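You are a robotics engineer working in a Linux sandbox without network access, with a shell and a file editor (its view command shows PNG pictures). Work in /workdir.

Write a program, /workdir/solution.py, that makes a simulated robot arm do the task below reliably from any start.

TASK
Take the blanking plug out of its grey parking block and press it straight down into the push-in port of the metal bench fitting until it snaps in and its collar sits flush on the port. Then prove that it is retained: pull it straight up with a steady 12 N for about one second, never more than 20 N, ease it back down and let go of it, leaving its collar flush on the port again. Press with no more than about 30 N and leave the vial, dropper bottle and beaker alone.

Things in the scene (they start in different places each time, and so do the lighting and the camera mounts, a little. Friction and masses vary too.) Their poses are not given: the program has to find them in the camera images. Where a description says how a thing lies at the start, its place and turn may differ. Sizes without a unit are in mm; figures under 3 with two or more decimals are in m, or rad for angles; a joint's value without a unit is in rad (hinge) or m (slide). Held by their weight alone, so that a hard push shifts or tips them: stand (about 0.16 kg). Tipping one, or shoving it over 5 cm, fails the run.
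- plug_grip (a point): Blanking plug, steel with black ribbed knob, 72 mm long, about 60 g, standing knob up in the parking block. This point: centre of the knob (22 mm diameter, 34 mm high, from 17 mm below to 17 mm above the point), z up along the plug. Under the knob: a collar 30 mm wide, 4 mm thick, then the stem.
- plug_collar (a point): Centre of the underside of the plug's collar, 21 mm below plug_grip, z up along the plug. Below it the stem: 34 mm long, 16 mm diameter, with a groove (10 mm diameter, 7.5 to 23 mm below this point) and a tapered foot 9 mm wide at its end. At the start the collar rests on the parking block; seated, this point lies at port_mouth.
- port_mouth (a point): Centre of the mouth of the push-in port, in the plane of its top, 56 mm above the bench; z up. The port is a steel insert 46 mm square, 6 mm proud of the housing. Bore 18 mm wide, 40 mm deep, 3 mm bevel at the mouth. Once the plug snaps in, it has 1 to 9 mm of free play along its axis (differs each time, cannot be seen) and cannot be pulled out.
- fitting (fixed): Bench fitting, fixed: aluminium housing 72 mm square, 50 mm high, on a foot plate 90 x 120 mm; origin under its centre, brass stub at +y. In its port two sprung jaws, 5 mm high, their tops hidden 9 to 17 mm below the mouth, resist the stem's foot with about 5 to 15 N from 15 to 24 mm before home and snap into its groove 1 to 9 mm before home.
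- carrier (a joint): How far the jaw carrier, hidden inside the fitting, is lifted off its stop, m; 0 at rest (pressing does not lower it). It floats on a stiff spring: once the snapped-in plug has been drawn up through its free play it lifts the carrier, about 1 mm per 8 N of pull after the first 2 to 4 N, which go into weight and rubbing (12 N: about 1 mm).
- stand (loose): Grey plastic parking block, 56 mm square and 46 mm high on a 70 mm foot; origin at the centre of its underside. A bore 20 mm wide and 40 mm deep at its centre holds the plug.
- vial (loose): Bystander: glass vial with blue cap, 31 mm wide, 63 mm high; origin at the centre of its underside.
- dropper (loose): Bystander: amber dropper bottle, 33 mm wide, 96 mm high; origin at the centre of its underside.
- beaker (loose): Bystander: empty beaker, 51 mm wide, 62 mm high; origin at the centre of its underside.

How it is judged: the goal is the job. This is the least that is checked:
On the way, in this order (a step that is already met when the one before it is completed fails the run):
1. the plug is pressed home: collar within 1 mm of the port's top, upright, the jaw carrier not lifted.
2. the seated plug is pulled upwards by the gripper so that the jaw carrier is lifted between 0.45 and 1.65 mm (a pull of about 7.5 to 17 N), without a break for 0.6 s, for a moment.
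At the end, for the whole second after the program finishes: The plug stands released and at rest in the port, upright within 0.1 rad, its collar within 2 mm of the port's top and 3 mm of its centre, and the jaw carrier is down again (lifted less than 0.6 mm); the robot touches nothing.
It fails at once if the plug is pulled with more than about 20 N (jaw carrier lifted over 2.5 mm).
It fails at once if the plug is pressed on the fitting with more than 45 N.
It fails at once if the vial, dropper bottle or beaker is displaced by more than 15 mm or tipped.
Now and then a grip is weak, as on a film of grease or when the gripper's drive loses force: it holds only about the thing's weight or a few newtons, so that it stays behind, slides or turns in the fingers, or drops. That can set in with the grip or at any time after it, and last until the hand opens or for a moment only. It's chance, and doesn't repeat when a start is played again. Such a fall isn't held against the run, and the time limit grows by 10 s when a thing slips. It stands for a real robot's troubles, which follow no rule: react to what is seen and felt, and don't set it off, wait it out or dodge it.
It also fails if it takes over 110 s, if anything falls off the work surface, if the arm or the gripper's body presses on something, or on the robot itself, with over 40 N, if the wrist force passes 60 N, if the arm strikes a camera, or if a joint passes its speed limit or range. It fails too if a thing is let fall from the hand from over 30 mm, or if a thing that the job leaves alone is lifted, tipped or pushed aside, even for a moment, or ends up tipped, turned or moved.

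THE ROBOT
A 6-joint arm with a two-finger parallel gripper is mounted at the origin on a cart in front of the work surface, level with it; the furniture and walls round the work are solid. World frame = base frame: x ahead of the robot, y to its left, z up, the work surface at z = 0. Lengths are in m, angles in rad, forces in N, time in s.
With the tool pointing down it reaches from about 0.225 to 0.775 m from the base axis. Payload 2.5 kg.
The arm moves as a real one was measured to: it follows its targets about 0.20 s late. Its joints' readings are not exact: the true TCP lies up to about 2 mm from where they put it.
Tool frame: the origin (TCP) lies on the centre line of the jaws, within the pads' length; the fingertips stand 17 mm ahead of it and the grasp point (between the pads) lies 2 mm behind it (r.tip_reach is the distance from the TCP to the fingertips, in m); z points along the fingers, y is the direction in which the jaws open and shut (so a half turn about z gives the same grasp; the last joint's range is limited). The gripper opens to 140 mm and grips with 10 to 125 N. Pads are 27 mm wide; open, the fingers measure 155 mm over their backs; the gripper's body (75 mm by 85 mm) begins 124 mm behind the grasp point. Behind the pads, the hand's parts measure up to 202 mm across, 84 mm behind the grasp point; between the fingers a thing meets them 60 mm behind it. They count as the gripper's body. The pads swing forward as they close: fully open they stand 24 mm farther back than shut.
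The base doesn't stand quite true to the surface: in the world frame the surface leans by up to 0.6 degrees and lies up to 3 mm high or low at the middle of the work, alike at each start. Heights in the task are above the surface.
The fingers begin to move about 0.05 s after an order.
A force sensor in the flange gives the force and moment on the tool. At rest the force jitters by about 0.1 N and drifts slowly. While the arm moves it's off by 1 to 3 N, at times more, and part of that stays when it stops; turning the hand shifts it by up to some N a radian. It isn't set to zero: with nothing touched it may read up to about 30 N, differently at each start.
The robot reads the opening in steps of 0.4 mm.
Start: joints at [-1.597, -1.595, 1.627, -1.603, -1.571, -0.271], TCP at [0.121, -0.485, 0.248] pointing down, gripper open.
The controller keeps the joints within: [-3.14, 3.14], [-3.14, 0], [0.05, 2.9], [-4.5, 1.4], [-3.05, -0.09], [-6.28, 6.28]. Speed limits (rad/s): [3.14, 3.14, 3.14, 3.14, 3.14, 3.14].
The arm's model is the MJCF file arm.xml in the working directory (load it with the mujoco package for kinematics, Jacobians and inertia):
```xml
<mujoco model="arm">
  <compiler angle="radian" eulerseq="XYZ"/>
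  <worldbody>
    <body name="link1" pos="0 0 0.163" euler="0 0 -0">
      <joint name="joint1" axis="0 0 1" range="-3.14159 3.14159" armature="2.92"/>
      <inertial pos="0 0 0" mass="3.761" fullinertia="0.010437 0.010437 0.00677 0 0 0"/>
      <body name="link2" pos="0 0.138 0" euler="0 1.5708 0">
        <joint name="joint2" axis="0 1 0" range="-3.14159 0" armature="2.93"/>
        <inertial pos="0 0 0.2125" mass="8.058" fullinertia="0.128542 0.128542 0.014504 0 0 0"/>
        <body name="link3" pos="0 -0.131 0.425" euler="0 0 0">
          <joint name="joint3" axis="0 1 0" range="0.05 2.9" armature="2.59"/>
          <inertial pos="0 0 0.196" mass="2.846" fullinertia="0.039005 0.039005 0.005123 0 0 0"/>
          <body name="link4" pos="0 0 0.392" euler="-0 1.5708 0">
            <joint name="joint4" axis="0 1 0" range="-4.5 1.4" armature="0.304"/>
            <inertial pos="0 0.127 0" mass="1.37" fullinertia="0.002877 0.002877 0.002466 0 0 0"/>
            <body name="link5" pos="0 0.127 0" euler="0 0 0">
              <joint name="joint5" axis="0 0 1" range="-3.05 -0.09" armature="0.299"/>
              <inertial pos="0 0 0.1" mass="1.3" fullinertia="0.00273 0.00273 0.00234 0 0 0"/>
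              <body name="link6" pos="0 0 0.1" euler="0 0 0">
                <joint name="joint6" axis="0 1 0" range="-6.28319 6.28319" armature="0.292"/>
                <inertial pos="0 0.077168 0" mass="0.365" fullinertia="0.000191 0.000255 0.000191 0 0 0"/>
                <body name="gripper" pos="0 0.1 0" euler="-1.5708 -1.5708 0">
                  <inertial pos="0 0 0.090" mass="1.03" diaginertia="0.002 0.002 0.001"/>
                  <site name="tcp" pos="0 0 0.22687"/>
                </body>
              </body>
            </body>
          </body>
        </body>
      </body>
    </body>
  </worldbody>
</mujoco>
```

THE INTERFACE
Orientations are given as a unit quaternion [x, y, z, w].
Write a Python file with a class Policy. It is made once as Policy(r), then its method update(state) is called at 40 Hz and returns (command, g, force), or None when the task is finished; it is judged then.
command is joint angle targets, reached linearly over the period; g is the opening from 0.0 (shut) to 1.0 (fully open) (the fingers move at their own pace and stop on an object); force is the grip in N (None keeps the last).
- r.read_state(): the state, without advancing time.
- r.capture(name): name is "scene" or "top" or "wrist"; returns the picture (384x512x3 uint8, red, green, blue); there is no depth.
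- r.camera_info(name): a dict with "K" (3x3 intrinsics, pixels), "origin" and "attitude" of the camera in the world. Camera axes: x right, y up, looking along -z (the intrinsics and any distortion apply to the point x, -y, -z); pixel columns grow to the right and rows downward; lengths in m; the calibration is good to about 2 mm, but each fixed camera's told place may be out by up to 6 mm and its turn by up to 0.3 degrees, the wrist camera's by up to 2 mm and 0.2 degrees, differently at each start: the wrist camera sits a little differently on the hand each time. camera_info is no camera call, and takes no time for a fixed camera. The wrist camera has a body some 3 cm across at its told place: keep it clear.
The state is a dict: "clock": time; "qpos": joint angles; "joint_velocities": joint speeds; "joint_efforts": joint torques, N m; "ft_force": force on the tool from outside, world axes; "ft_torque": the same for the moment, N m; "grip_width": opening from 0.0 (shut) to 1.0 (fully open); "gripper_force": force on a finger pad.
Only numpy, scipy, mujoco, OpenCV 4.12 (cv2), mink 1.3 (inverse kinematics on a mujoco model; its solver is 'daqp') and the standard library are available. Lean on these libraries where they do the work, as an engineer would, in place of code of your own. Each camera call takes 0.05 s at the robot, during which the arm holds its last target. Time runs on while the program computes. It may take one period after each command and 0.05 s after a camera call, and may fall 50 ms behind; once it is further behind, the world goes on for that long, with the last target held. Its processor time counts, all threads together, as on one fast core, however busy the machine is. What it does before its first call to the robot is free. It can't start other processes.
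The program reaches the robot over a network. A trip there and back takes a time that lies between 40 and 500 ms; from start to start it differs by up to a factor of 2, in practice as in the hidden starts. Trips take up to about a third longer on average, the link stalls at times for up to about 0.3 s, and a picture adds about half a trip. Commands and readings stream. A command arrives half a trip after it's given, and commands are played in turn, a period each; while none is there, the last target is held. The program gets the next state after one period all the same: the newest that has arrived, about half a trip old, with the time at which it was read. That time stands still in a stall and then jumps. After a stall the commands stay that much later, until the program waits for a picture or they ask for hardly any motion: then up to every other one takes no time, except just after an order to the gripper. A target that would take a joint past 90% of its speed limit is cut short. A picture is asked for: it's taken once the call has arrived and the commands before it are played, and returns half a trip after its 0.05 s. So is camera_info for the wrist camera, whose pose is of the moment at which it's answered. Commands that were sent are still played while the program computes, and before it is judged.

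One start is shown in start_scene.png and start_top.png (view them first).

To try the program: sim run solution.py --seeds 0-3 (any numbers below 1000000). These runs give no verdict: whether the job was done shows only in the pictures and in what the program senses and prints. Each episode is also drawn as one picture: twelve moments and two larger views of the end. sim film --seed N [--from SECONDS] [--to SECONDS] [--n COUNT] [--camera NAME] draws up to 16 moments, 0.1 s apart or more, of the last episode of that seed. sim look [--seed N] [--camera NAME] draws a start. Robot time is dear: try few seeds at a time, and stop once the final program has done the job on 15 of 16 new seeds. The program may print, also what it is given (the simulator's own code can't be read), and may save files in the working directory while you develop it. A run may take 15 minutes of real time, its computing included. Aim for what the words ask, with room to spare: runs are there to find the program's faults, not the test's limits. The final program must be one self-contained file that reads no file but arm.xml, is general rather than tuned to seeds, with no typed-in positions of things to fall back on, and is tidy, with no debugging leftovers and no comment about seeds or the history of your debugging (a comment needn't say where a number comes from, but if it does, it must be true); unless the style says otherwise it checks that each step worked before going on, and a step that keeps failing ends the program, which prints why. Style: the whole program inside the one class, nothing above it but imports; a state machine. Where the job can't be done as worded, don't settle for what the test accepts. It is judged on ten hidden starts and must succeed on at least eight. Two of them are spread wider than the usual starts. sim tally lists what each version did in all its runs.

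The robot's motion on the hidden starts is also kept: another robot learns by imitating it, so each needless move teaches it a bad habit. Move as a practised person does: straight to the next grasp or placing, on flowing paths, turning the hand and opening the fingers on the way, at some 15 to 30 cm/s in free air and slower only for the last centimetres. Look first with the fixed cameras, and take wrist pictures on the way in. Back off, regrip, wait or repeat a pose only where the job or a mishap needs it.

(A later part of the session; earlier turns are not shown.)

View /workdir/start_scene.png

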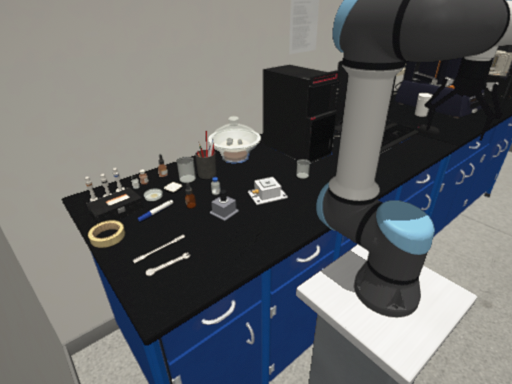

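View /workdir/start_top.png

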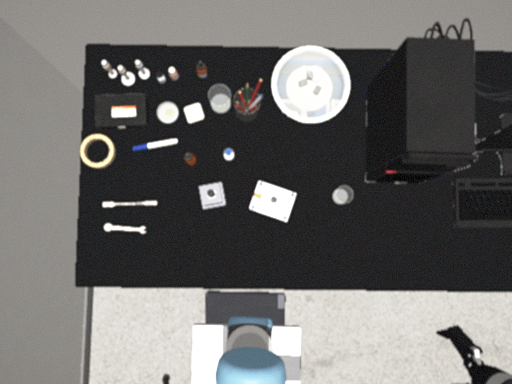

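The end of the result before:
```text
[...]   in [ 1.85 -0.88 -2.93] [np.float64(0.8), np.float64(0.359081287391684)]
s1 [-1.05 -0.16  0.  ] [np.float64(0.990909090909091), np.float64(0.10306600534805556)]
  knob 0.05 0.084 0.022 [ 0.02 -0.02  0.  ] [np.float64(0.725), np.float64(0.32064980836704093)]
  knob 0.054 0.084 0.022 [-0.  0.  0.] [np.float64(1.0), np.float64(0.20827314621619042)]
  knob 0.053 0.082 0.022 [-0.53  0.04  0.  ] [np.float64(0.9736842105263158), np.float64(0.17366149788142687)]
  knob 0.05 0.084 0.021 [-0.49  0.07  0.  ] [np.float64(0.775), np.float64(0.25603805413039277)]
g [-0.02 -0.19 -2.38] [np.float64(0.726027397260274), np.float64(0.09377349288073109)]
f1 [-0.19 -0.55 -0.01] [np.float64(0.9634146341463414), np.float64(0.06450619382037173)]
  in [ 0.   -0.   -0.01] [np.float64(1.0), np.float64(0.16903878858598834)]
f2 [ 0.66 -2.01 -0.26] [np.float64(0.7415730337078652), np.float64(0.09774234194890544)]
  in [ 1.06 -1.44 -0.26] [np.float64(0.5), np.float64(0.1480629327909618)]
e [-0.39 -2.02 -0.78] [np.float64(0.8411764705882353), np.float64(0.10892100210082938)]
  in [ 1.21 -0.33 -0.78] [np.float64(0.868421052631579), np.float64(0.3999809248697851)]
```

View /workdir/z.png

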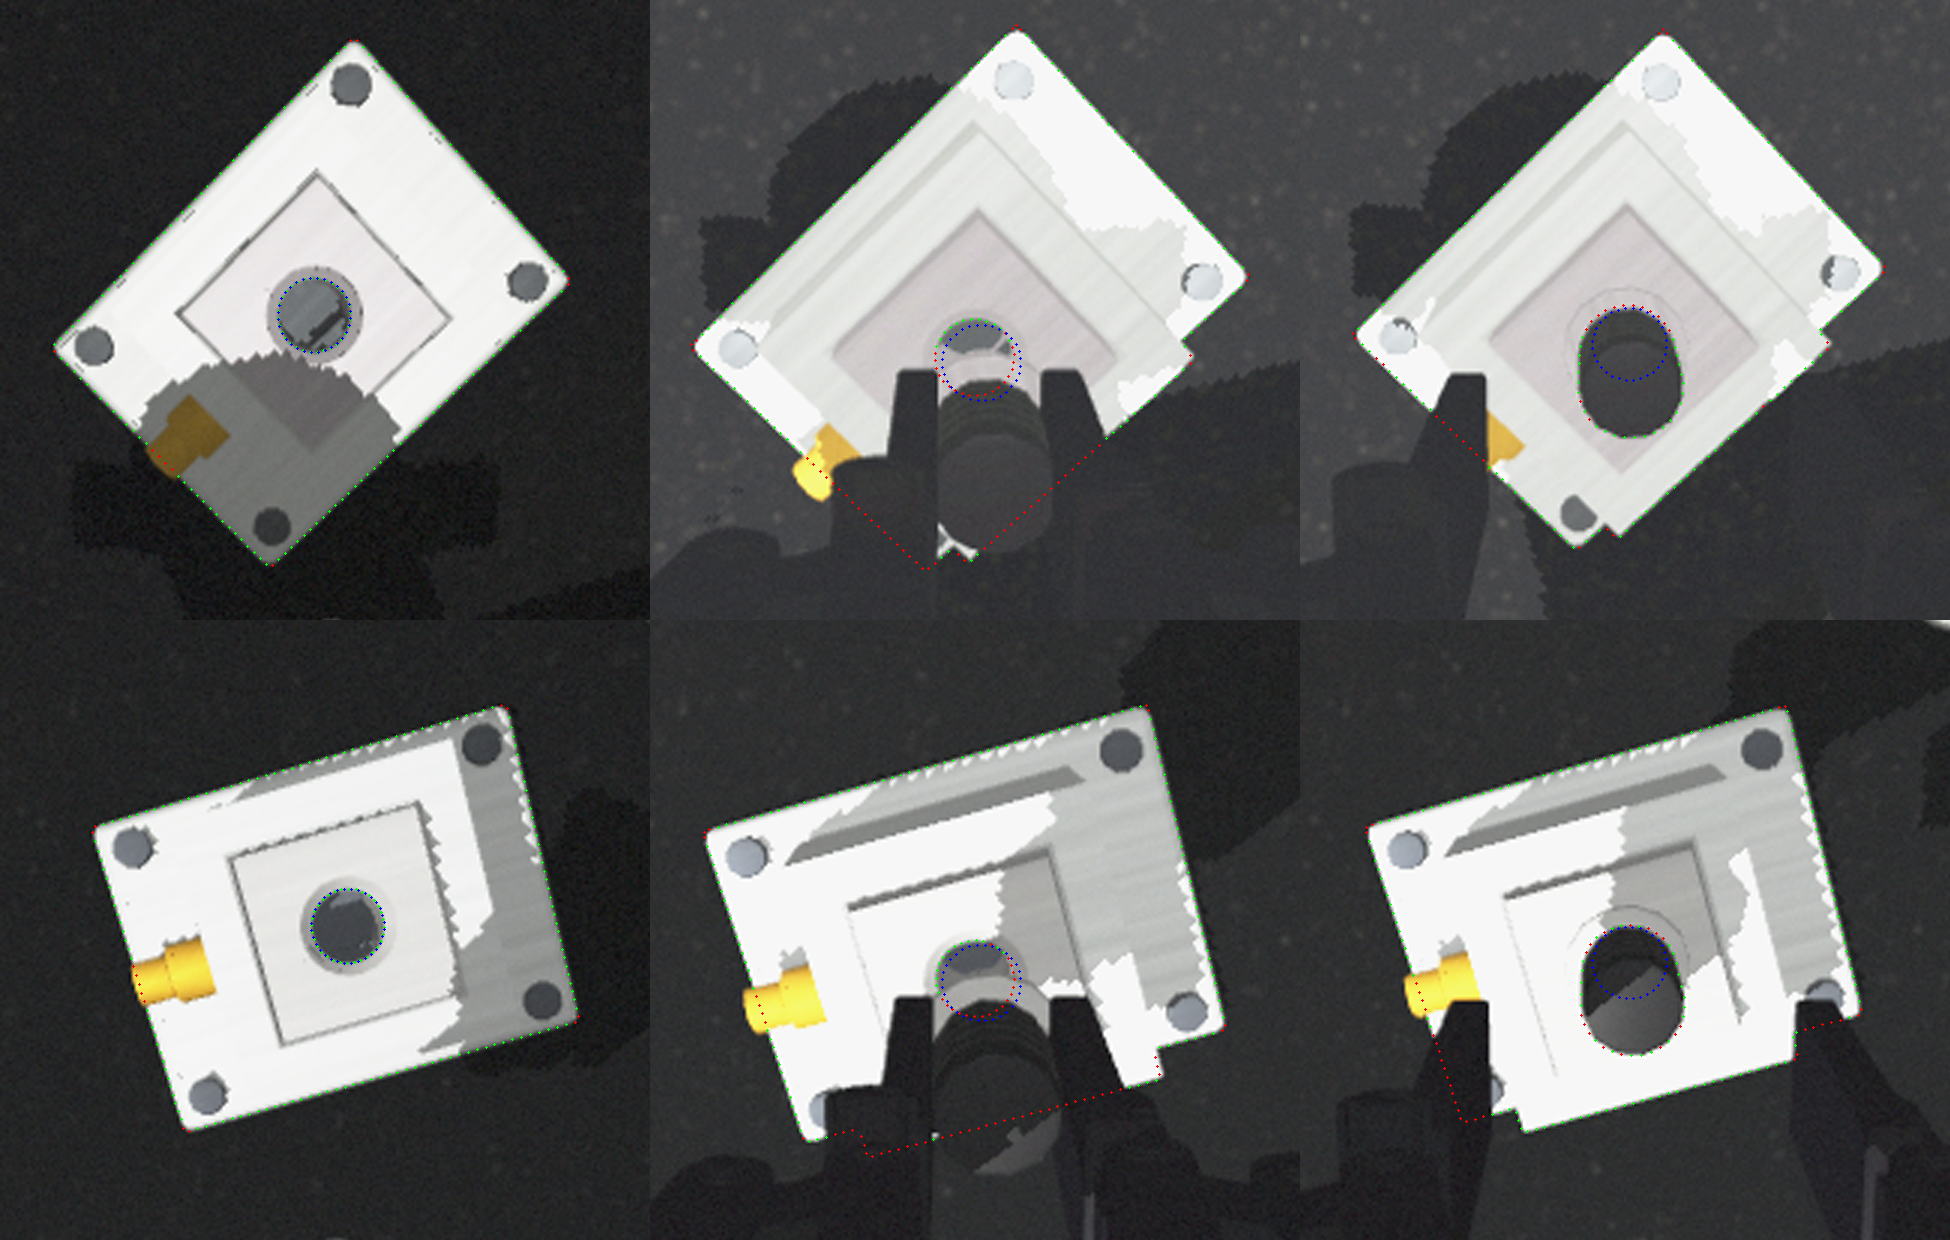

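```bash
cd /workdir; cat > dev/v5.py <<'E'
import pickle,glob,numpy as np,mujoco
from scipy import signal, optimize
np.set_printoptions(precision=3,suppress=True,linewidth=150)
m=mujoco.MjModel.from_xml_path('arm.xml'); d=mujoco.MjData(m)
def fk(q):
    d.qpos[:]=q; mujoco.mj_kinematics(m,d); return d.site_xpos[0].copy()
for f in sorted(glob.glob('data/[ab]_*')):
    sh,log=pickle.load(open(f,'rb'))
    t=np.array([l[0]['clock'] for l in log]); P=np.array([fk(l[0]['qpos']) for l in log]); C=np.array([l[1] for l in log])
    ts=[s[2]['clock'] for s in sh]
    for a,b in zip(ts[1:-1],ts[2:]):
        k=np.where((t>=a)&(t<b))[0]
        if len(k)>400 or len(k)<20: continue
        tt=np.arange(0,len(k)/40+2,.005); c=np.stack([np.interp(tt,np.arange(len(k))/40,C[k,j]) for j in range(3)],1); c0=c[0].copy()
        def res(x):
            y=c-c0
            for tau in x[1:]:
                al=np.exp(-.005/tau); y=signal.lfilter([1-al],[1,-al],y,axis=0)
            return (np.stack([np.interp(t[k]-a-x[0],tt,y[:,j]) for j in range(3)],1)+c0-P[k]).ravel()*1e3
        r=optimize.least_squares(res,[.3,.1,.03],bounds=([0,.001,.001],[2,1,1])); print(f[5:],len(k),r.x,np.std(r.fun).round(2),abs(r.fun).max().round(2))
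E
python dev/v5.py
```

```text
a_1799216581.pkl 168 [0.826 0.11  0.11 ] 1.41 7.45
a_1799216581.pkl 38 [0.817 0.114 0.01 ] 0.09 0.22
a_1799216581.pkl 64 [0.766 0.102 0.065] 0.57 1.79
a_1799216581.pkl 37 [0.815 0.167 0.002] 0.13 0.38
a_1799216587.pkl 189 [0.714 0.121 0.121] 0.9 2.77
a_1799216587.pkl 38 [0.869 0.076 0.076] 0.08 0.23
a_1799216587.pkl 82 [0.843 0.11  0.043] 0.44 1.44
a_1799216587.pkl 37 [0.779 0.119 0.001] 0.11 0.26
a_1799216588.pkl 179 [1.062 0.043 0.19 ] 1.02 3.45
a_1799216588.pkl 38 [1.153 0.121 0.001] 0.09 0.22
a_1799216588.pkl 65 [1.118 0.006 0.205] 0.66 2.91
a_1799216588.pkl 37 [1.04  0.154 0.116] 0.11 0.25
b_1799216989.pkl 170 [0.675 0.086 0.086] 0.68 1.7
b_1799216989.pkl 98 [0.754 0.094 0.055] 0.19 0.61
b_1799216989.pkl 110 [0.749 0.162 0.009] 2.0 7.0
b_1799216989.pkl 38 [0.681 0.114 0.028] 0.21 0.49
b_1799217060.pkl 182 [0.849 0.095 0.095] 0.75 2.09
b_1799217060.pkl 98 [0.849 0.103 0.036] 0.15 0.64
b_1799217060.pkl 113 [0.859 0.127 0.001] 0.86 3.5
b_1799217060.pkl 38 [0.871 0.084 0.084] 0.23 0.5
```

```bash
cd /workdir; cat > solution.py <<'E'
from collections import Counter, deque

import cv2
import mink
import mujoco
import numpy as np
from scipy.ndimage import convolve1d, map_coordinates
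from scipy.optimize import least_squares
from scipy.spatial.transform import Rotation


class Policy:
    """Moves the blanking plug from its block into the port and proves that it is retained.

    A state machine. Each `state_*` method is a generator that yields once per control
    period and returns the name of the next state:

        survey -> view_block -> grasp -> carry -> view_port -> insert -> press -> pull
               -> lower -> release -> done

    A plug that slips in the port leads through `regrip`; one that leaves the hand, to
    `recover`. Lengths are in m, forces in N. A pose is (x, y, z, turn about z).
    """

    DT = 1 / 40
    MAX_RETRIES = 3

    # Parts
    BLOCK_HEIGHT = 0.046
    PORT_HEIGHT = 0.056
    STEM_LENGTH = 0.034
    KNOB_CENTRE = 0.021         # above the underside of the collar
    MAX_PLAY = 0.009
    PLUG_WEIGHT = 0.6

    # Hand
    OPENING = 0.4
    GRIP = 30.0
    FINGERTIP_GAP = 0.004       # left between the fingertips and the collar
    KNOB_WIDTHS = (0.017, 0.025)

    # Motion
    FAST, BRISK, CAREFUL, INSERTING = 0.28, 0.18, 0.06, 0.02
    BLEND_TIME = 0.5
    SERVO_LAG, SERVO_TAIL = 0.2, 0.11
    VIEW_HEIGHT = 0.150
    CARRY_HEIGHT = 0.165        # the stem's foot clears the tallest bystander
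    VIEW_SETBACK = 0.072        # puts the camera over the port, clear of the held plug
    MAX_TURN = 0.9

    # Contact
    PRESS = 20.0
    PULL = 12.0
    PULL_TIME = 0.8             # as felt; the pull lasts a network trip longer
    PRESS_STIFFNESS = 14e3      # N per m of commanded travel
    PULL_STIFFNESS = 6.5e3

    def __init__(self, r):
        self.robot = r
        model = mujoco.MjModel.from_xml_path("arm.xml")
        self.measured = mink.Configuration(model)
        self.commanded = mink.Configuration(model)
        self.tcp_task = mink.FrameTask("tcp", "site", position_cost=1.0, orientation_cost=1.0)
        self.joint_limits = [mink.ConfigurationLimit(model)]
        self.grasp_height = self.KNOB_CENTRE + self.FINGERTIP_GAP   # TCP above the collar

        self.block_solids = [self.box(0.070, 0.070, 0.004), self.box(0.056, 0.056, 0.046)]
        self.fitting_solids = [self.box(0.090, 0.120, 0.004), self.box(0.072, 0.072, 0.050)]
        self.bore_solids = [self.rings(0.018, self.PORT_HEIGHT - 0.003)]
        self.knob_solids = [self.rings(0.022, 0.007, 0.036)]        # without its rounded ends

        self.retries = Counter()
        self.force_samples = deque(maxlen=3)
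        self.force_zero = np.zeros(3)
        self.opening = 1.0
        self.state = "survey"
        self.steps = self.state_survey()

    def update(self, state):
        self.sense(state)
        while True:
            try:
                next(self.steps)
                return self.joint_targets(), self.opening, self.GRIP
            except StopIteration as end:
                self.state = end.value
                if self.state in ("done", "failed"):
                    return None
                self.steps = getattr(self, "state_" + self.state)()

    def fail(self, why):
        print(f"Stopped in state '{self.state}': {why}.")
        return "failed"

    def retry(self, why, next_state):
        self.retries[self.state] += 1
        if self.retries[self.state] > self.MAX_RETRIES:
            return self.fail(f"{why}, again after {self.MAX_RETRIES} retries")
        print(f"{self.state}: {why}; going on with '{next_state}'.")
        return next_state

    # ------------------------------------------------------------------ states

    def state_survey(self):
        """Find the block and the fitting from above; learn the camera mount and the delay."""
        self.commanded.update(self.joints)
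        self.target, self.attitude = self.tcp.copy(), self.tcp_attitude.copy()
        image = self.robot.capture("top")
        top = self.camera_from(self.robot.camera_info("top"))

        asked = self.robot.read_state()["clock"]
        K, origin, axes = self.camera_from(self.robot.camera_info("wrist"))
        self.trip = np.clip(self.robot.read_state()["clock"] - asked, 0.04, 0.5)
        self.mount = K, self.attitude.T @ (origin - self.target), self.attitude.T @ axes

        self.block = self.find_from_above(image, top, (0.072, 0.072), 0.011, 0.04)
        self.fitting = self.find_from_above(image, top, (0.090, 0.120), 0.007, 0.02)
        yield
        if self.block is None or self.fitting is None:
            return self.retry("the block or the fitting is not in the top picture", "survey")

        # One attitude serves the whole job, with the camera leading towards the fitting.
        way = self.fitting - self.block
        turn = np.clip(np.arctan2(way[1], way[0]), -self.MAX_TURN, self.MAX_TURN)
        self.hand_down = Rotation.from_euler("xz", [np.pi, turn]).as_matrix()
        return "view_block"

    def state_view_block(self):
        """Come in over the block and measure where the knob is."""
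        self.opening = self.OPENING
        above = np.r_[self.block[:2], self.VIEW_HEIGHT]
        yield from self.travel([(above, self.FAST)], self.hand_down)
        view = yield from self.wrist_picture()
        block = self.fit_solids(view, self.block, self.block_solids, 1, search=24)
        if block is None:
            return self.retry("the block is not in the wrist picture", "view_block")
        self.block = block
        self.plug = self.find_knob(view, block + [0, 0, self.BLOCK_HEIGHT, 0])
        if self.plug is None:
            return self.fail("the plug is not in its block")
        return "grasp"

    def state_grasp(self):
        """Go down round the knob and close on it."""
        grasp = self.plug + self.up(self.grasp_height)
        yield from self.travel([(grasp + self.up(0.04), self.BRISK),
                                (grasp + self.up(0.008), self.BRISK), (grasp, self.CAREFUL)])
        yield from self.wait(self.SERVO_LAG)
        if (yield from self.close_firmly()):
            return "carry"
        yield from self.open_hand()
        yield from self.travel([(grasp + self.up(0.04), self.BRISK)])
        return self.retry("the fingers got no firm hold of the knob", "view_block")

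    def state_carry(self):
        """Lift the plug straight out and bring it to where the camera overlooks the port."""
        above = np.r_[self.target[:2], self.CARRY_HEIGHT]
        outlook = np.r_[self.fitting[:2], self.CARRY_HEIGHT]
        outlook -= self.VIEW_SETBACK * self.hand_down[:, 0]
        yield from self.travel([(above, self.BRISK), (outlook, self.FAST)], abort=self.hand_empty)
        return "recover" if self.hand_empty() else "view_port"

    def state_view_port(self):
        """Measure port and plug in one picture, so that the camera's errors cancel."""
        view = yield from self.wrist_picture()
        if self.hand_empty():
            return "recover"
        self.force_zero = self.force_samples[-1]
        if not self.measure_port(view):
            return self.retry("the port is not in the wrist picture", "view_port")

        offset = self.find_held_plug(view)
        if offset is None:
            return self.retry("the plug does not show between the fingers", "view_port")
        self.home = self.port + self.up(self.grasp_height) - np.r_[offset[:2], 0]
        self.sag = -offset[2]
        return "insert"

    def state_insert(self):
        """Go over the port and in, stopping short of where the plug could meet anything hard."""
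        entry = self.home + self.up(self.STEM_LENGTH + self.sag + 0.004)
        legs = [(np.r_[entry[:2], max(entry[2] + 0.02, self.target[2] - 0.015)], self.BRISK)]
        if self.sag:
            legs += [(entry + self.up(0.003), self.CAREFUL)]
        else:
            legs += [(entry, 2 * self.CAREFUL), (self.home + self.up(0.0025), self.INSERTING)]
        yield from self.travel(
            legs, abort=lambda: self.hand_empty() or np.linalg.norm(self.force) > self.PRESS)
        return "recover" if self.hand_empty() else "press"

    def state_press(self):
        """Feel the plug home, with more force than the jaws can resist."""
        stopped = yield from self.press_down(0.85 * self.PRESS)
        if self.hand_empty():
            return "recover"
        self.seat = self.tcp[2]
        if not stopped or self.seat > self.home[2] + self.sag + 0.006:
            yield from self.travel([(np.r_[self.target[:2], self.CARRY_HEIGHT], self.CAREFUL)])
            return self.retry("the plug did not stop at its seat", "carry")
        if self.grip_weak() or self.seat > self.home[2] + 0.006:
            return self.retry("the plug is seated but poorly held", "regrip")
        return "pull"

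    def state_pull(self):
        """Draw the plug up through its free play and hold the proof load."""
        goal = self.PULL - self.PLUG_WEIGHT         # the force's zero includes the weight
        speed = goal / self.PULL_STIFFNESS / self.delay()
        start = unsteady = self.clock
        while self.clock - unsteady < self.PULL_TIME:
            pull = -self.force[2]
            if abs(pull - goal) > 1.5:
                unsteady = self.clock
            if (self.grip_weak() or self.tcp[2] > self.seat + self.MAX_PLAY + 0.005
                    or self.clock - start > 15):
                self.proven = False
                return self.retry("the pull was not held", "lower")

            # Never lead the hand by more than would give the load, were the play used up.
            room = self.tcp[2] + (goal - pull) / self.PULL_STIFFNESS - self.target[2]
            if room > 0:
                self.target[2] += min(room, speed * self.DT)
            elif pull > goal / 3:
                self.target[2] += 0.3 * speed * (goal - pull) / goal * self.DT
            self.give_way()
            yield
        self.proven = True
        return "lower"

    def state_lower(self):
        """Ease the plug down until its collar is felt on the port."""
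        stopped = yield from self.press_down(0.4 * self.PRESS, self.seat)
        if self.hand_empty():
            return "recover"
        if not stopped:
            return self.fail("the collar did not come down on the port")
        return "release" if self.proven else "regrip"

    def state_regrip(self):
        """Take a fresh hold of the seated plug."""
        yield from self.open_hand()
        yield from self.travel([(np.r_[self.target[:2], self.home[2]], self.CAREFUL)])
        self.sag = 0.0
        if (yield from self.close_firmly()):
            return "press"
        return self.retry("the fingers got no firm hold of the knob", "regrip")

    def state_release(self):
        """Let go and lift the hand clear."""
        if not (yield from self.open_hand()):
            return self.retry("the fingers did not open", "release")
        yield from self.travel([(self.target + self.up(0.06), self.BRISK)])
        print("The plug is seated and has held the proof load.")
        return "done"

    def state_recover(self):
        self.opening = self.OPENING
        yield from self.travel([(np.r_[self.target[:2], self.VIEW_HEIGHT], self.BRISK)])
        return self.retry("the plug left the hand", "view_block")

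    # ----------------------------------------------------------------- sensing

    def sense(self, state):
        self.clock = state["clock"]
        self.joints = np.array(state["qpos"])
        self.measured.update(self.joints)
        pose = self.measured.get_transform_frame_to_world("tcp", "site")
        self.tcp, self.tcp_attitude = pose.translation(), pose.rotation().as_matrix()
        self.force_samples.append(np.array(state["ft_force"]))
        self.force = np.mean(self.force_samples, axis=0) - self.force_zero
        self.width = 0.140 * state["grip_width"]
        self.pad_force = state["gripper_force"]

    def delay(self):
        """Time from giving a command to feeling its effect."""
        return self.trip + self.SERVO_LAG

    def hand_empty(self):
        return self.width < 0.007

    def grip_weak(self):
        return (self.pad_force < 0.6 * self.GRIP
                or not self.KNOB_WIDTHS[0] < self.width < self.KNOB_WIDTHS[1])

    # ------------------------------------------------------------------ motion

    @staticmethod
    def up(height):
        return np.array([0.0, 0.0, height])

    def joint_targets(self):
        self.tcp_task.set_target(mink.SE3.from_rotation_and_translation(
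            mink.SO3.from_matrix(self.attitude), self.target))
        for _ in range(2):
            step = mink.solve_ik(self.commanded, [self.tcp_task], 1.0, "daqp", damping=1e-6,
                                 limits=self.joint_limits)
            self.commanded.integrate_inplace(step, 1.0)
        return self.commanded.q

    def wait(self, seconds, until=lambda: False):
        """Hold still until the condition is met or the time is up; tell whether it was met."""
        for _ in range(round(seconds / self.DT)):
            if until():
                return True
            yield
        return False

    def travel(self, legs, attitude=None, abort=lambda: False):
        """Follow (point, speed) legs with rounded corners, turning to `attitude` on the way."""
        points = np.array([self.target] + [point for point, _ in legs])
        durations = np.linalg.norm(np.diff(points, axis=0), axis=1) / [v for _, v in legs]
        first = self.attitude
        turn = np.zeros(3) if attitude is None else Rotation.from_matrix(attitude @ first.T).as_rotvec()
        durations = np.maximum(durations, 1e-3)
        durations *= max(1.0, np.linalg.norm(turn) / durations.sum())      # at most 1 rad/s
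        times = np.r_[0, np.cumsum(durations)]
        knots = np.c_[points, times / times[-1]]

        half = round(self.BLEND_TIME / 2 / self.DT)
        ticks = np.arange(1 - half, np.ceil(times[-1] / self.DT) + half) * self.DT
        path = np.column_stack([np.interp(ticks, times, column) for column in knots.T])
        window = np.hanning(2 * half + 1)
        for *point, share in convolve1d(path, window / window.sum(), axis=0, mode="nearest"):
            step = point - self.target
            if abort():
                for _ in range(5):
                    step *= 0.6
                    self.target = self.target + step
                    yield
                return
            self.target = np.array(point)
            self.attitude = Rotation.from_rotvec(share * turn).as_matrix() @ first
            yield

    def press_down(self, force, seat=None):
        """Go down until `force` is felt, slowing near a known `seat`; tell whether it was."""
        stroke = self.PRESS / self.PRESS_STIFFNESS
        deadline = self.clock + 30
        while self.force[2] < force:
            if self.hand_empty() or self.clock > deadline or self.tcp[2] < self.home[2] - 0.010:
                return False
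            pressing = max(self.force[2], 0.0)
            speed = 0.9 * stroke / self.delay() * (1 - pressing / self.PRESS)
            if seat is not None:
                speed *= np.clip((self.target[2] - seat) / 0.0006 + 0.3, 0.3, 1.2)
            # The lead over the hand is bounded, so a late reading cannot build up force.
            floor = self.tcp[2] - 1.1 * stroke - 0.5 * pressing / self.PRESS_STIFFNESS
            self.target[2] = max(self.target[2] - speed * self.DT, floor)
            self.give_way()
            yield
        return True

    def give_way(self):
        """Yield sideways to the bore's wall."""
        side = self.force[:2]
        excess = 1 - 2.0 / max(np.linalg.norm(side), 2.0)
        self.target[:2] += 6e-5 * excess * side * self.DT

    def open_hand(self):
        self.opening = self.OPENING
        return (yield from self.wait(2.0, lambda: self.width > self.KNOB_WIDTHS[1]))

    def close_firmly(self):
        """Close on the knob, once more if the grip comes out weak; tell whether it is firm."""
        for attempt in range(2):
            if attempt:
                yield from self.open_hand()
                yield from self.wait(1.0, lambda: self.pad_force < 1.0)
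            self.opening = 0.0
            yield from self.wait(1.0 + self.trip, lambda: not self.grip_weak())
            yield from self.wait(0.1)
            if not self.grip_weak():
                return True
            if self.hand_empty():
                break
        return False

    # ------------------------------------------------------------------ vision

    @staticmethod
    def camera_from(info):
        """(K, origin, axes), the axes being right, down and forward."""
        axes = Rotation.from_quat(info["attitude"]).as_matrix() * [1, -1, -1]
        return np.array(info["K"]), np.array(info["origin"]), axes

    @staticmethod
    def project(camera, points):
        K, origin, axes = camera
        pixels = (points - origin) @ axes @ K.T
        return pixels[..., :2] / pixels[..., 2:]

    @staticmethod
    def back_project(camera, pixel, height):
        K, origin, axes = camera
        ray = axes @ np.linalg.solve(K, np.r_[pixel, 1])
        return origin + ray * (height - origin[2]) / ray[2]

    @staticmethod
    def place(pose, points):
        c, s = np.cos(pose[3]), np.sin(pose[3])
        return points @ np.array([[c, s, 0], [-s, c, 0], [0, 0, 1]]) + pose[:3]

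    @staticmethod
    def box(length, width, height):
        return np.array([[x * length, y * width, z]
                         for x in (-0.5, 0.5) for y in (-0.5, 0.5) for z in (0, height)])

    @staticmethod
    def rings(diameter, *heights):
        return np.array([[diameter / 2 * np.cos(a), diameter / 2 * np.sin(a), z]
                         for a in np.arange(32) * np.pi / 16 for z in heights])

    def wrist_picture(self):
        """Take a picture once the arm will have settled; return (grey image, camera)."""
        near = 0.0002 * np.exp(min(self.trip, 0.3) / self.SERVO_TAIL)
        yield from self.wait(2.0, lambda: np.linalg.norm(self.tcp - self.target) < near)
        grey = cv2.cvtColor(self.robot.capture("wrist"), cv2.COLOR_RGB2GRAY)
        self.sense(self.robot.read_state())
        K, origin, axes = self.mount
        camera = K, self.tcp + self.tcp_attitude @ origin, self.tcp_attitude @ axes
        return cv2.GaussianBlur(grey.astype(np.float32), (0, 0), 0.7), camera

    def find_from_above(self, image, camera, size, spot, height):
        """Pose of the bright rectangle with a dark spot at its centre, or None."""
        cell = 0.003
        grid = np.stack(np.meshgrid(np.arange(0.18, 0.84, cell), np.arange(-0.55, 0.55, cell),
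                                    [height], indexing="ij"), axis=-1)[:, :, 0]
        grey = np.sqrt(cv2.cvtColor(image, cv2.COLOR_RGB2GRAY).astype(np.float32))
        plan = cv2.remap(grey, self.project(camera, grid).astype(np.float32), None, cv2.INTER_LINEAR)
        n = int((np.hypot(*size) / 2 + 0.008) / cell)
        x, y = np.mgrid[-n:n + 1, -n:n + 1] * cell
        best, pose = 0.72, None
        for turn in np.arange(0, np.pi / 2 if size[0] == size[1] else np.pi, np.pi / 24):
            u, v = x * np.cos(turn) + y * np.sin(turn), y * np.cos(turn) - x * np.sin(turn)
            inside = np.min([size[0] / 2 - abs(u), size[1] / 2 - abs(v), np.hypot(x, y) - spot], axis=0)
            template = np.clip(0.5 + inside / (2 * cell), 0, 1).astype(np.float32)
            _, score, _, (j, i) = cv2.minMaxLoc(cv2.matchTemplate(plan, template, cv2.TM_CCOEFF_NORMED))
            if score > best:
                best, pose = score, np.r_[grid[i + n, j + n, :2], 0, turn]
        return pose

    def outline(self, camera, pose, solids, polarity):
        """Model points on the silhouette of convex solids, and image normals towards bright.

        `polarity` is 1 for a thing brighter than its background, -1 for a darker one."""
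        pixels = [self.project(camera, self.place(pose, s)).astype(np.float32) for s in solids]
        hulls = [cv2.convexHull(p, returnPoints=False)[:, 0] for p in pixels]
        points, normals = [], []
        for k, (solid, p, hull) in enumerate(zip(solids, pixels, hulls)):
            others = [pixels[j][hulls[j]] for j in range(len(solids)) if j != k]
            for a, b in zip(hull, np.roll(hull, -1)):
                edge = p[b] - p[a]
                length = np.hypot(*edge)
                count = max(1, int(length / 3))
                for t in (np.arange(count) + 0.5) / count:
                    if all(cv2.pointPolygonTest(o, (p[a] + t * edge).tolist(), False) < 0 for o in others):
                        points.append(solid[a] + t * (solid[b] - solid[a]))
                        normals.append(polarity * np.array([-edge[1], edge[0]]) / length)
        return np.array(points), np.array(normals)

    def fit_edges(self, view, pose, edges, free, shifts=None):
        """Fit the `free` parts of a pose so that edges(pose) lie on the picture's edges.

        `shifts` are image offsets to try first. Returns the pose and the share of edge matched."""
        grey, camera = view
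        pose, free = np.array(pose), list(free)
        if shifts is not None:
            points, normals = edges(pose)
            down, right = np.gradient(cv2.GaussianBlur(np.log(grey + 20), (0, 0), 1.5))
            tried = self.project(camera, self.place(pose, points)) + shifts[:, None]
            u, v = np.clip(np.rint(tried), 0, np.array(grey.shape[::-1]) - 1).astype(int).T
            score = normals[:, 0] @ right[v, u] + normals[:, 1] @ down[v, u]
            pixel = self.project(camera, pose[:3]) + shifts[score.argmax()]
            pose[:3] = self.back_project(camera, pixel, pose[2])

        for reach in (6, 3, 2) if len(free) > 2 else (3, 2):
            points, normals = edges(pose)
            pixels = self.project(camera, self.place(pose, points))
            offsets = np.arange(-reach - 1, reach + 1.1, 0.5)
            lines = pixels[:, None] + offsets[:, None] * normals[:, None]
            profile = map_coordinates(grey, [lines[..., 1], lines[..., 0]], order=1, mode="nearest")
            slope = profile[:, 2:] - profile[:, :-2]
            k = slope[:, 1:-1].argmax(axis=1) + 1
            before, peak, after = (slope[np.arange(len(k)), k + d] for d in (-1, 0, 1))
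            offset = offsets[k + 1] + 0.25 * (before - after) / np.minimum(before - 2 * peak + after, -1e-6)
            found = pixels + offset[:, None] * normals
            seen = (peak > 6) & (peak >= before) & (peak >= after)
            if seen.sum() < 8:
                return pose, 0.0

            def misses(values):
                pose[free] = values
                error = self.project(camera, self.place(pose, points[seen])) - found[seen]
                return (error * normals[seen]).sum(axis=1)

            fit = least_squares(misses, pose[free], loss="cauchy", f_scale=reach / 6,
                                x_scale="jac", max_nfev=15)
            pose[free] = fit.x
        return pose, np.sum(abs(fit.fun) < 0.8) / len(points)

    def fit_solids(self, view, pose, solids, polarity, search=0, free=(0, 1, 2, 3), share=0.55):
        """Pose of solids whose silhouette lies within `search` pixels of that at `pose`, or None."""
        shifts = np.mgrid[-search:search + 1:2, -search:search + 1:2].reshape(2, -1).T
        pose, matched = self.fit_edges(view, pose, lambda p: self.outline(view[1], p, solids, polarity),
                                       free, shifts if search else None)
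        return pose if matched >= share else None

    def find_knob(self, view, guess):
        """Collar point of a plug standing near the pose `guess`, or None."""
        pose = self.fit_solids(view, guess, self.knob_solids, -1, search=4, free=(0, 1), share=0.7)
        return None if pose is None else pose[:3]

    def measure_port(self, view):
        """Take the port's height from the fitting's outline and its centre from the bore."""
        fitting = self.fit_solids(view, self.fitting, self.fitting_solids, 1, search=24)
        if fitting is None:
            return False
        bore = self.fit_solids(view, fitting, self.bore_solids, -1, free=(0, 1))
        agree = bore is not None and np.linalg.norm(bore - fitting) < 0.0015
        self.fitting = bore if agree else fitting
        self.port = self.fitting[:3] + self.up(self.PORT_HEIGHT)
        return True

    def find_held_plug(self, view):
        """Offset of the held plug from where it should hang, or None.

        The camera sees the bright crescent of collar in front of the knob."""
        camera = view[1]
        angles = np.linspace(-0.85, 0.85, 21)
        arc = np.c_[np.cos(angles), np.sin(angles), np.zeros_like(angles)]
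        points = np.vstack([0.011 * arc + self.up(0.007), 0.015 * arc + self.up(0.003)])
        outwards = np.c_[-np.sin(angles), -np.cos(angles)]
        normals = np.vstack([outwards, -outwards])
        ahead = self.tcp_attitude[:, 0]
        nominal = np.r_[self.tcp - self.up(self.grasp_height), np.arctan2(ahead[1], ahead[0])]
        shifts = np.mgrid[-6:7, -16:7].reshape(2, -1).T
        pose, matched = self.fit_edges(view, nominal, lambda _: (points, normals), (0, 1), shifts)
        if matched < 0.4:
            return None

        # A plug that has slid down looks like one further forward.
        offset = (pose - nominal)[:3]
        if offset @ ahead > 0.0012:
            ray = pose[:3] - camera[1]
            offset -= ray * (offset @ ahead) / (ray @ ahead)
        return offset
E
cat > dev/hook.py <<'E'

import pickle, time
_P=Policy
class Policy(_P):
    def __init__(s,r):
        class R:
            def __getattr__(_,n): return getattr(r,n)
            def capture(_,n):
                im=r.capture(n); s.shots.append((n,im,r.read_state(),s.state)); return im
        s.shots=[]; s.log=[]; s.last=None; s.notes=[]
        super().__init__(R())
    def fit_edges(s,view,pose,edges,free,shifts=None):
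        p,m=super().fit_edges(view,pose,edges,free,shifts); s.notes.append('%.2f'%m); s.cam=view[1]; return p,m
    def find_held_plug(s,v):
        o=super().find_held_plug(v); s.notes.append('held %s'%(None if o is None else (s.hand_down.T@o*1e3).round(2))); return o
    def update(s,st):
        out=super().update(st)
        s.log.append((s.state,dict(st),s.target.copy(),s.tcp.copy(),s.force.copy()))
        if s.state!=s.last:
            seg=np.array([l[4] for l in s.log if l[0]==s.last] or [np.zeros(3)])
            x=''
            if s.last in('insert','press','pull','lower','regrip','release'): x='Fz %.1f..%.1f side %.1f dz %.2f Fnow %s'%(seg[:,2].min(),seg[:,2].max(),np.hypot(seg[:,0],seg[:,1]).max(),(s.tcp[2]-s.home[2])*1e3,s.force.round(1))
            print('%.1f %s>%s w%.1f p%.0f'%(st['clock'],s.last,s.state,s.width*1e3,s.pad_force),x,*s.notes); s.notes=[]; s.last=s.state
        if out is None:
            n='data/r_%d.pkl'%(time.time()*1000%1e9); print(n,'trip %.2f'%s.trip)
            pickle.dump((s.shots,s.log,{k:v for k,v in s.__dict__.items() if k in('home','mount','block','fitting','port','hand_down','trip')}),open(n,'wb'))
        return out
E
cat > dev/go.sh <<'E'
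# usage: go.sh seeds [extra.py]
cd /workdir; cat solution.py dev/hook.py $2 > dev/logged.py; sim run dev/logged.py --seeds $1
E
cat > dev/tr.py <<'E'
import pickle,sys,numpy as np
np.set_printoptions(precision=1,suppress=True,linewidth=150)
sh,log,v=pickle.load(open(sys.argv[1],'rb')); last=None
a,b=(float(sys.argv[2]),float(sys.argv[3])) if len(sys.argv)>2 else (0,999)
for s,st,c,p,F in log:
    if a<st['clock']<b and (len(sys.argv)>2 or s in('insert','press','pull','lower','regrip','release')) and (last is None or abs(F-last[1]).max()>1.5 or st['clock']-last[0]>.4):
        last=(st['clock'],F); print('%.2f %s cmd %.2f z %.2f'%(st['clock'],s,(c[2]-v.get('home',[0,0,0])[2])*1e3,(p[2]-v.get('home',[0,0,0])[2])*1e3),F,'%.1f %.1f'%(st['grip_width']*140,st['gripper_force']))
E
echo "Policy.GRIP=12.0" > dev/x_grip.py; bash dev/go.sh 2 dev/x_grip.py; python dev/tr.py $(ls -t data/r_* | head -1)
```

```text
seed 2: ran (30.54 s)
  peaks (forces smoothed over 0.04 s; joint_speed as a share of its limit): {'wrist_N': 31.99, 'joint_speed': 0.25}
  printed:
    0.0 None>survey w139.9 p0 
    0.8 survey>view_block w139.9 p0 
    4.9 view_block>grasp w56.0 p0  1.00 0.97
    7.4 grasp>carry w21.1 p14 
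    9.5 carry>view_port w21.1 p13 
    10.0 view_port>insert w21.1 p13  0.96 1.00 0.88 held [0.41 0.39 0.  ]
    13.6 insert>press w21.1 p14 Fz -9.2..4.4 side 1.5 dz 10.20 Fnow [-0.4  0.1  4.4]
    20.3 press>pull w21.1 p15 Fz -1.4..15.9 side 3.1 dz -3.16 Fnow [-3.1  1.6 17. ]
    24.4 pull>lower w21.1 p13 Fz -10.3..31.2 side 9.2 dz 0.98 Fnow [  3.4  -0.8 -10.2]
    27.5 lower>release w21.1 p14 Fz -10.4..7.9 side 3.5 dz -3.02 Fnow [-1.8 -0.3  8.1]
    The plug is seated and has held the proof load.
    28.8 release>done w56.0 p0 Fz 0.3..10.7 side 2.0 dz 1.55 Fnow [0.4 0.  0.2]
    data/r_217673167.pkl trip 0.37
seed 2 drawn, picture: /workdir/pics/film_7_2.png
1 run
10.04 insert cmd 87.52 z 87.48 [-0.2 -1.4 -9.2] 21.1 13.4
10.67 insert cmd 87.52 z 87.49 [-0.1  0.2  0.2] 21.1 13.4
11.07 insert cmd 78.89 z 87.48 [-0.1  0.1 -0. ] 21.1 13.4
11.47 insert cmd 48.62 z 85.28 [-0.8  0.6  0.7] 21.1 13.4
11.89 insert cmd 31.12 z 65.95 [ 0.3 -0.7  0.7] 21.1 13.4
12.30 insert cmd 23.12 z 36.73 [ 0.1 -0.2  0.4] 21.1 13.4
12.72 insert cmd 14.12 z 26.91 [-0.1 -0.7  1.1] 21.1 13.4
13.13 insert cmd 6.62 z 18.74 [0.1 0.1 0.8] 21.1 13.4
13.44 insert cmd 2.57 z 12.72 [ 0.5 -0.7  2.6] 21.1 13.6
13.52 insert cmd 2.50 z 11.31 [-0.5 -0.   4.2] 21.1 13.7
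13.63 press cmd 8.38 z 9.09 [-0.1 -0.   5.9] 21.1 14.0
13.66 press cmd 8.35 z 8.73 [0.5 0.1 7.6] 21.1 14.0
13.72 press cmd 8.27 z 7.32 [0.8 0.  3.9] 21.1 13.5
13.74 press cmd 8.21 z 6.79 [ 0.4 -0.   0.9] 21.1 13.5
14.12 press cmd 7.35 z 4.65 [ 1.   0.5 -1. ] 21.1 13.3
14.52 press cmd 6.38 z 7.70 [ 0.6  0.6 -0.1] 21.1 13.4
14.93 press cmd 5.62 z 7.01 [0.4 0.4 1. ] 21.1 13.5
15.34 press cmd 4.71 z 6.13 [0.1 0.4 1.3] 21.1 13.5
15.75 press cmd 3.88 z 5.24 [0.1 0.6 1.6] 21.1 13.5
16.18 press cmd 2.99 z 4.36 [0.1 0.8 1.8] 21.1 13.5
16.58 press cmd 2.11 z 3.51 [0.6 0.6 1.7] 21.1 13.5
17.00 press cmd 1.22 z 2.60 [ 0.5 -0.   1.3] 21.1 13.5
17.43 press cmd 0.37 z 1.92 [0.2 0.4 1.3] 21.1 13.5
17.85 press cmd -0.60 z 0.99 [0.6 0.2 1. ] 21.1 13.5
18.26 press cmd -1.45 z 0.11 [0.8 0.4 1.8] 21.1 13.5
18.32 press cmd -1.61 z -0.12 [ 0.8  0.7 -0.3] 21.1 13.2
18.73 press cmd -2.38 z -0.94 [0.5 0.6 0.9] 21.1 13.5
19.14 press cmd -3.16 z -1.85 [0.3 1.1 0.7] 21.1 13.5
19.57 press cmd -4.04 z -2.63 [0.4 1.3 0.4] 21.1 13.5
19.73 press cmd -4.42 z -2.89 [-0.   0.8  2.1] 21.1 13.6
19.78 press cmd -4.51 z -2.90 [-0.4  0.8  3.7] 21.1 13.7
19.88 press cmd -4.64 z -2.96 [-0.9  0.9  5.5] 21.1 13.9
19.92 press cmd -4.75 z -2.95 [-1.2  0.8  7.2] 21.1 14.0
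20.03 press cmd -4.89 z -3.02 [-1.3  1.   9.2] 21.1 14.3
20.10 press cmd -4.94 z -3.06 [-1.5  0.9 10.9] 21.1 14.4
20.17 press cmd -5.01 z -3.10 [-1.8  0.7 12.8] 21.1 14.6
20.23 press cmd -5.06 z -3.13 [-2.6  1.4 14.9] 21.1 14.8
20.30 pull cmd -4.99 z -3.16 [-3.1  1.6 17. ] 21.1 15.0
20.33 pull cmd -4.84 z -3.17 [-3.7  1.7 19.1] 21.1 15.1
20.38 pull cmd -4.68 z -3.23 [-4.3  2.  20.8] 21.1 15.3
20.44 pull cmd -4.53 z -3.25 [-5.1  2.5 23.2] 21.1 15.6
20.49 pull cmd -4.37 z -3.27 [-6.   3.1 25.5] 21.1 15.8
20.56 pull cmd -4.14 z -3.28 [-6.6  3.5 27.8] 21.1 16.1
20.62 pull cmd -3.99 z -3.31 [-7.4  3.7 29.3] 21.1 16.3
20.72 pull cmd -3.68 z -3.32 [-8.1  4.2 31.1] 21.1 16.5
20.93 pull cmd -3.06 z -3.33 [-6.6  3.5 28.3] 21.1 16.5
20.96 pull cmd -2.90 z -3.30 [-5.6  3.2 26.4] 21.1 16.3
21.01 pull cmd -2.75 z -3.28 [-4.6  2.5 24. ] 21.1 15.9
21.04 pull cmd -2.67 z -3.25 [-3.9  2.4 22.3] 21.1 15.6
21.07 pull cmd -2.59 z -3.24 [-3.3  2.2 20.8] 21.1 15.4
21.10 pull cmd -2.51 z -3.22 [-2.4  2.  18.9] 21.1 15.1
21.12 pull cmd -2.44 z -3.20 [-1.7  1.6 17.4] 21.1 14.9
21.15 pull cmd -2.36 z -3.19 [-1.1  1.3 15.7] 21.1 14.8
21.18 pull cmd -2.21 z -3.16 [-0.4  1.1 13.7] 21.1 14.6
21.24 pull cmd -1.97 z -3.12 [ 0.2  1.  11.3] 21.1 14.4
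21.30 pull cmd -1.82 z -3.11 [0.4 0.7 9.1] 21.1 14.2
21.36 pull cmd -1.59 z -3.06 [0.4 0.2 7.2] 21.1 14.0
21.47 pull cmd -1.35 z -2.97 [0.4 0.2 4.6] 21.1 13.7
21.52 pull cmd -1.20 z -2.94 [0.4 0.2 2.4] 21.1 13.6
21.57 pull cmd -1.03 z -2.88 [0.7 0.6 0.6] 21.1 13.5
21.98 pull cmd -0.03 z -1.71 [ 1.6 -0.1 -0.1] 21.1 13.4
22.39 pull cmd 1.13 z -0.62 [ 1.7  0.1 -0.1] 21.1 13.4
22.52 pull cmd 1.26 z -0.30 [ 1.5 -0.4 -2. ] 21.1 13.3
22.63 pull cmd 1.26 z -0.05 [ 1.8 -0.4 -3.7] 21.1 13.1
22.76 pull cmd 1.34 z 0.22 [ 2.2 -0.5 -5.3] 21.1 13.0
22.86 pull cmd 1.37 z 0.44 [ 2.6 -0.4 -7.1] 21.1 12.9
23.02 pull cmd 1.41 z 0.71 [ 3.3 -0.6 -8.7] 21.1 12.8
23.43 pull cmd 1.49 z 0.86 [ 3.5 -0.6 -9.6] 21.1 12.7
23.85 pull cmd 1.54 z 0.93 [  3.4  -0.8 -10.2] 21.1 12.7
24.30 pull cmd 1.58 z 0.97 [  3.3  -0.5 -10.2] 21.1 12.7
24.73 lower cmd 0.63 z 1.00 [  3.4  -0.7 -10.4] 21.1 12.7
25.16 lower cmd -0.66 z 0.69 [ 2.9 -0.6 -8.7] 21.1 12.8
25.28 lower cmd -0.93 z 0.46 [ 2.5 -0.3 -6.9] 21.1 13.0
25.44 lower cmd -1.34 z 0.14 [ 1.9  0.  -5. ] 21.1 13.1
25.55 lower cmd -1.59 z -0.02 [ 1.2 -0.1 -3.5] 21.1 13.2
25.72 lower cmd -1.85 z -0.33 [ 0.9  0.  -1.9] 21.1 13.3
25.82 lower cmd -2.10 z -0.53 [ 0.6  0.2 -0. ] 21.1 13.5
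26.23 lower cmd -2.99 z -1.52 [ 0.8 -0.   0.9] 21.1 13.5
26.68 lower cmd -3.33 z -2.64 [ 0.6 -0.2  0.5] 21.1 13.5
26.85 lower cmd -3.44 z -2.90 [ 0.  -0.4  2. ] 21.1 13.6
26.94 lower cmd -3.50 z -2.94 [-0.7 -0.2  3.6] 21.1 13.7
27.12 lower cmd -3.59 z -2.97 [-1.  -0.4  5.2] 21.1 13.8
27.32 lower cmd -3.69 z -3.02 [-1.4 -0.4  6.9] 21.1 14.0
27.62 release cmd -3.76 z -3.05 [-1.8 -0.6  8.7] 21.1 14.2
27.85 release cmd -3.76 z -3.06 [-1.7 -0.3 10.3] 21.1 14.3
27.98 release cmd -3.76 z -3.08 [-1.1 -0.3  8.5] 22.3 1.4
28.02 release cmd -3.76 z -3.47 [-0.6 -0.2  5.3] 33.0 0.0
28.05 release cmd -3.75 z -3.60 [-0.2 -0.3  1.6] 39.3 0.0
28.46 release cmd 31.84 z -3.76 [-0.3 -0.1  0.6] 56.0 0.0
```

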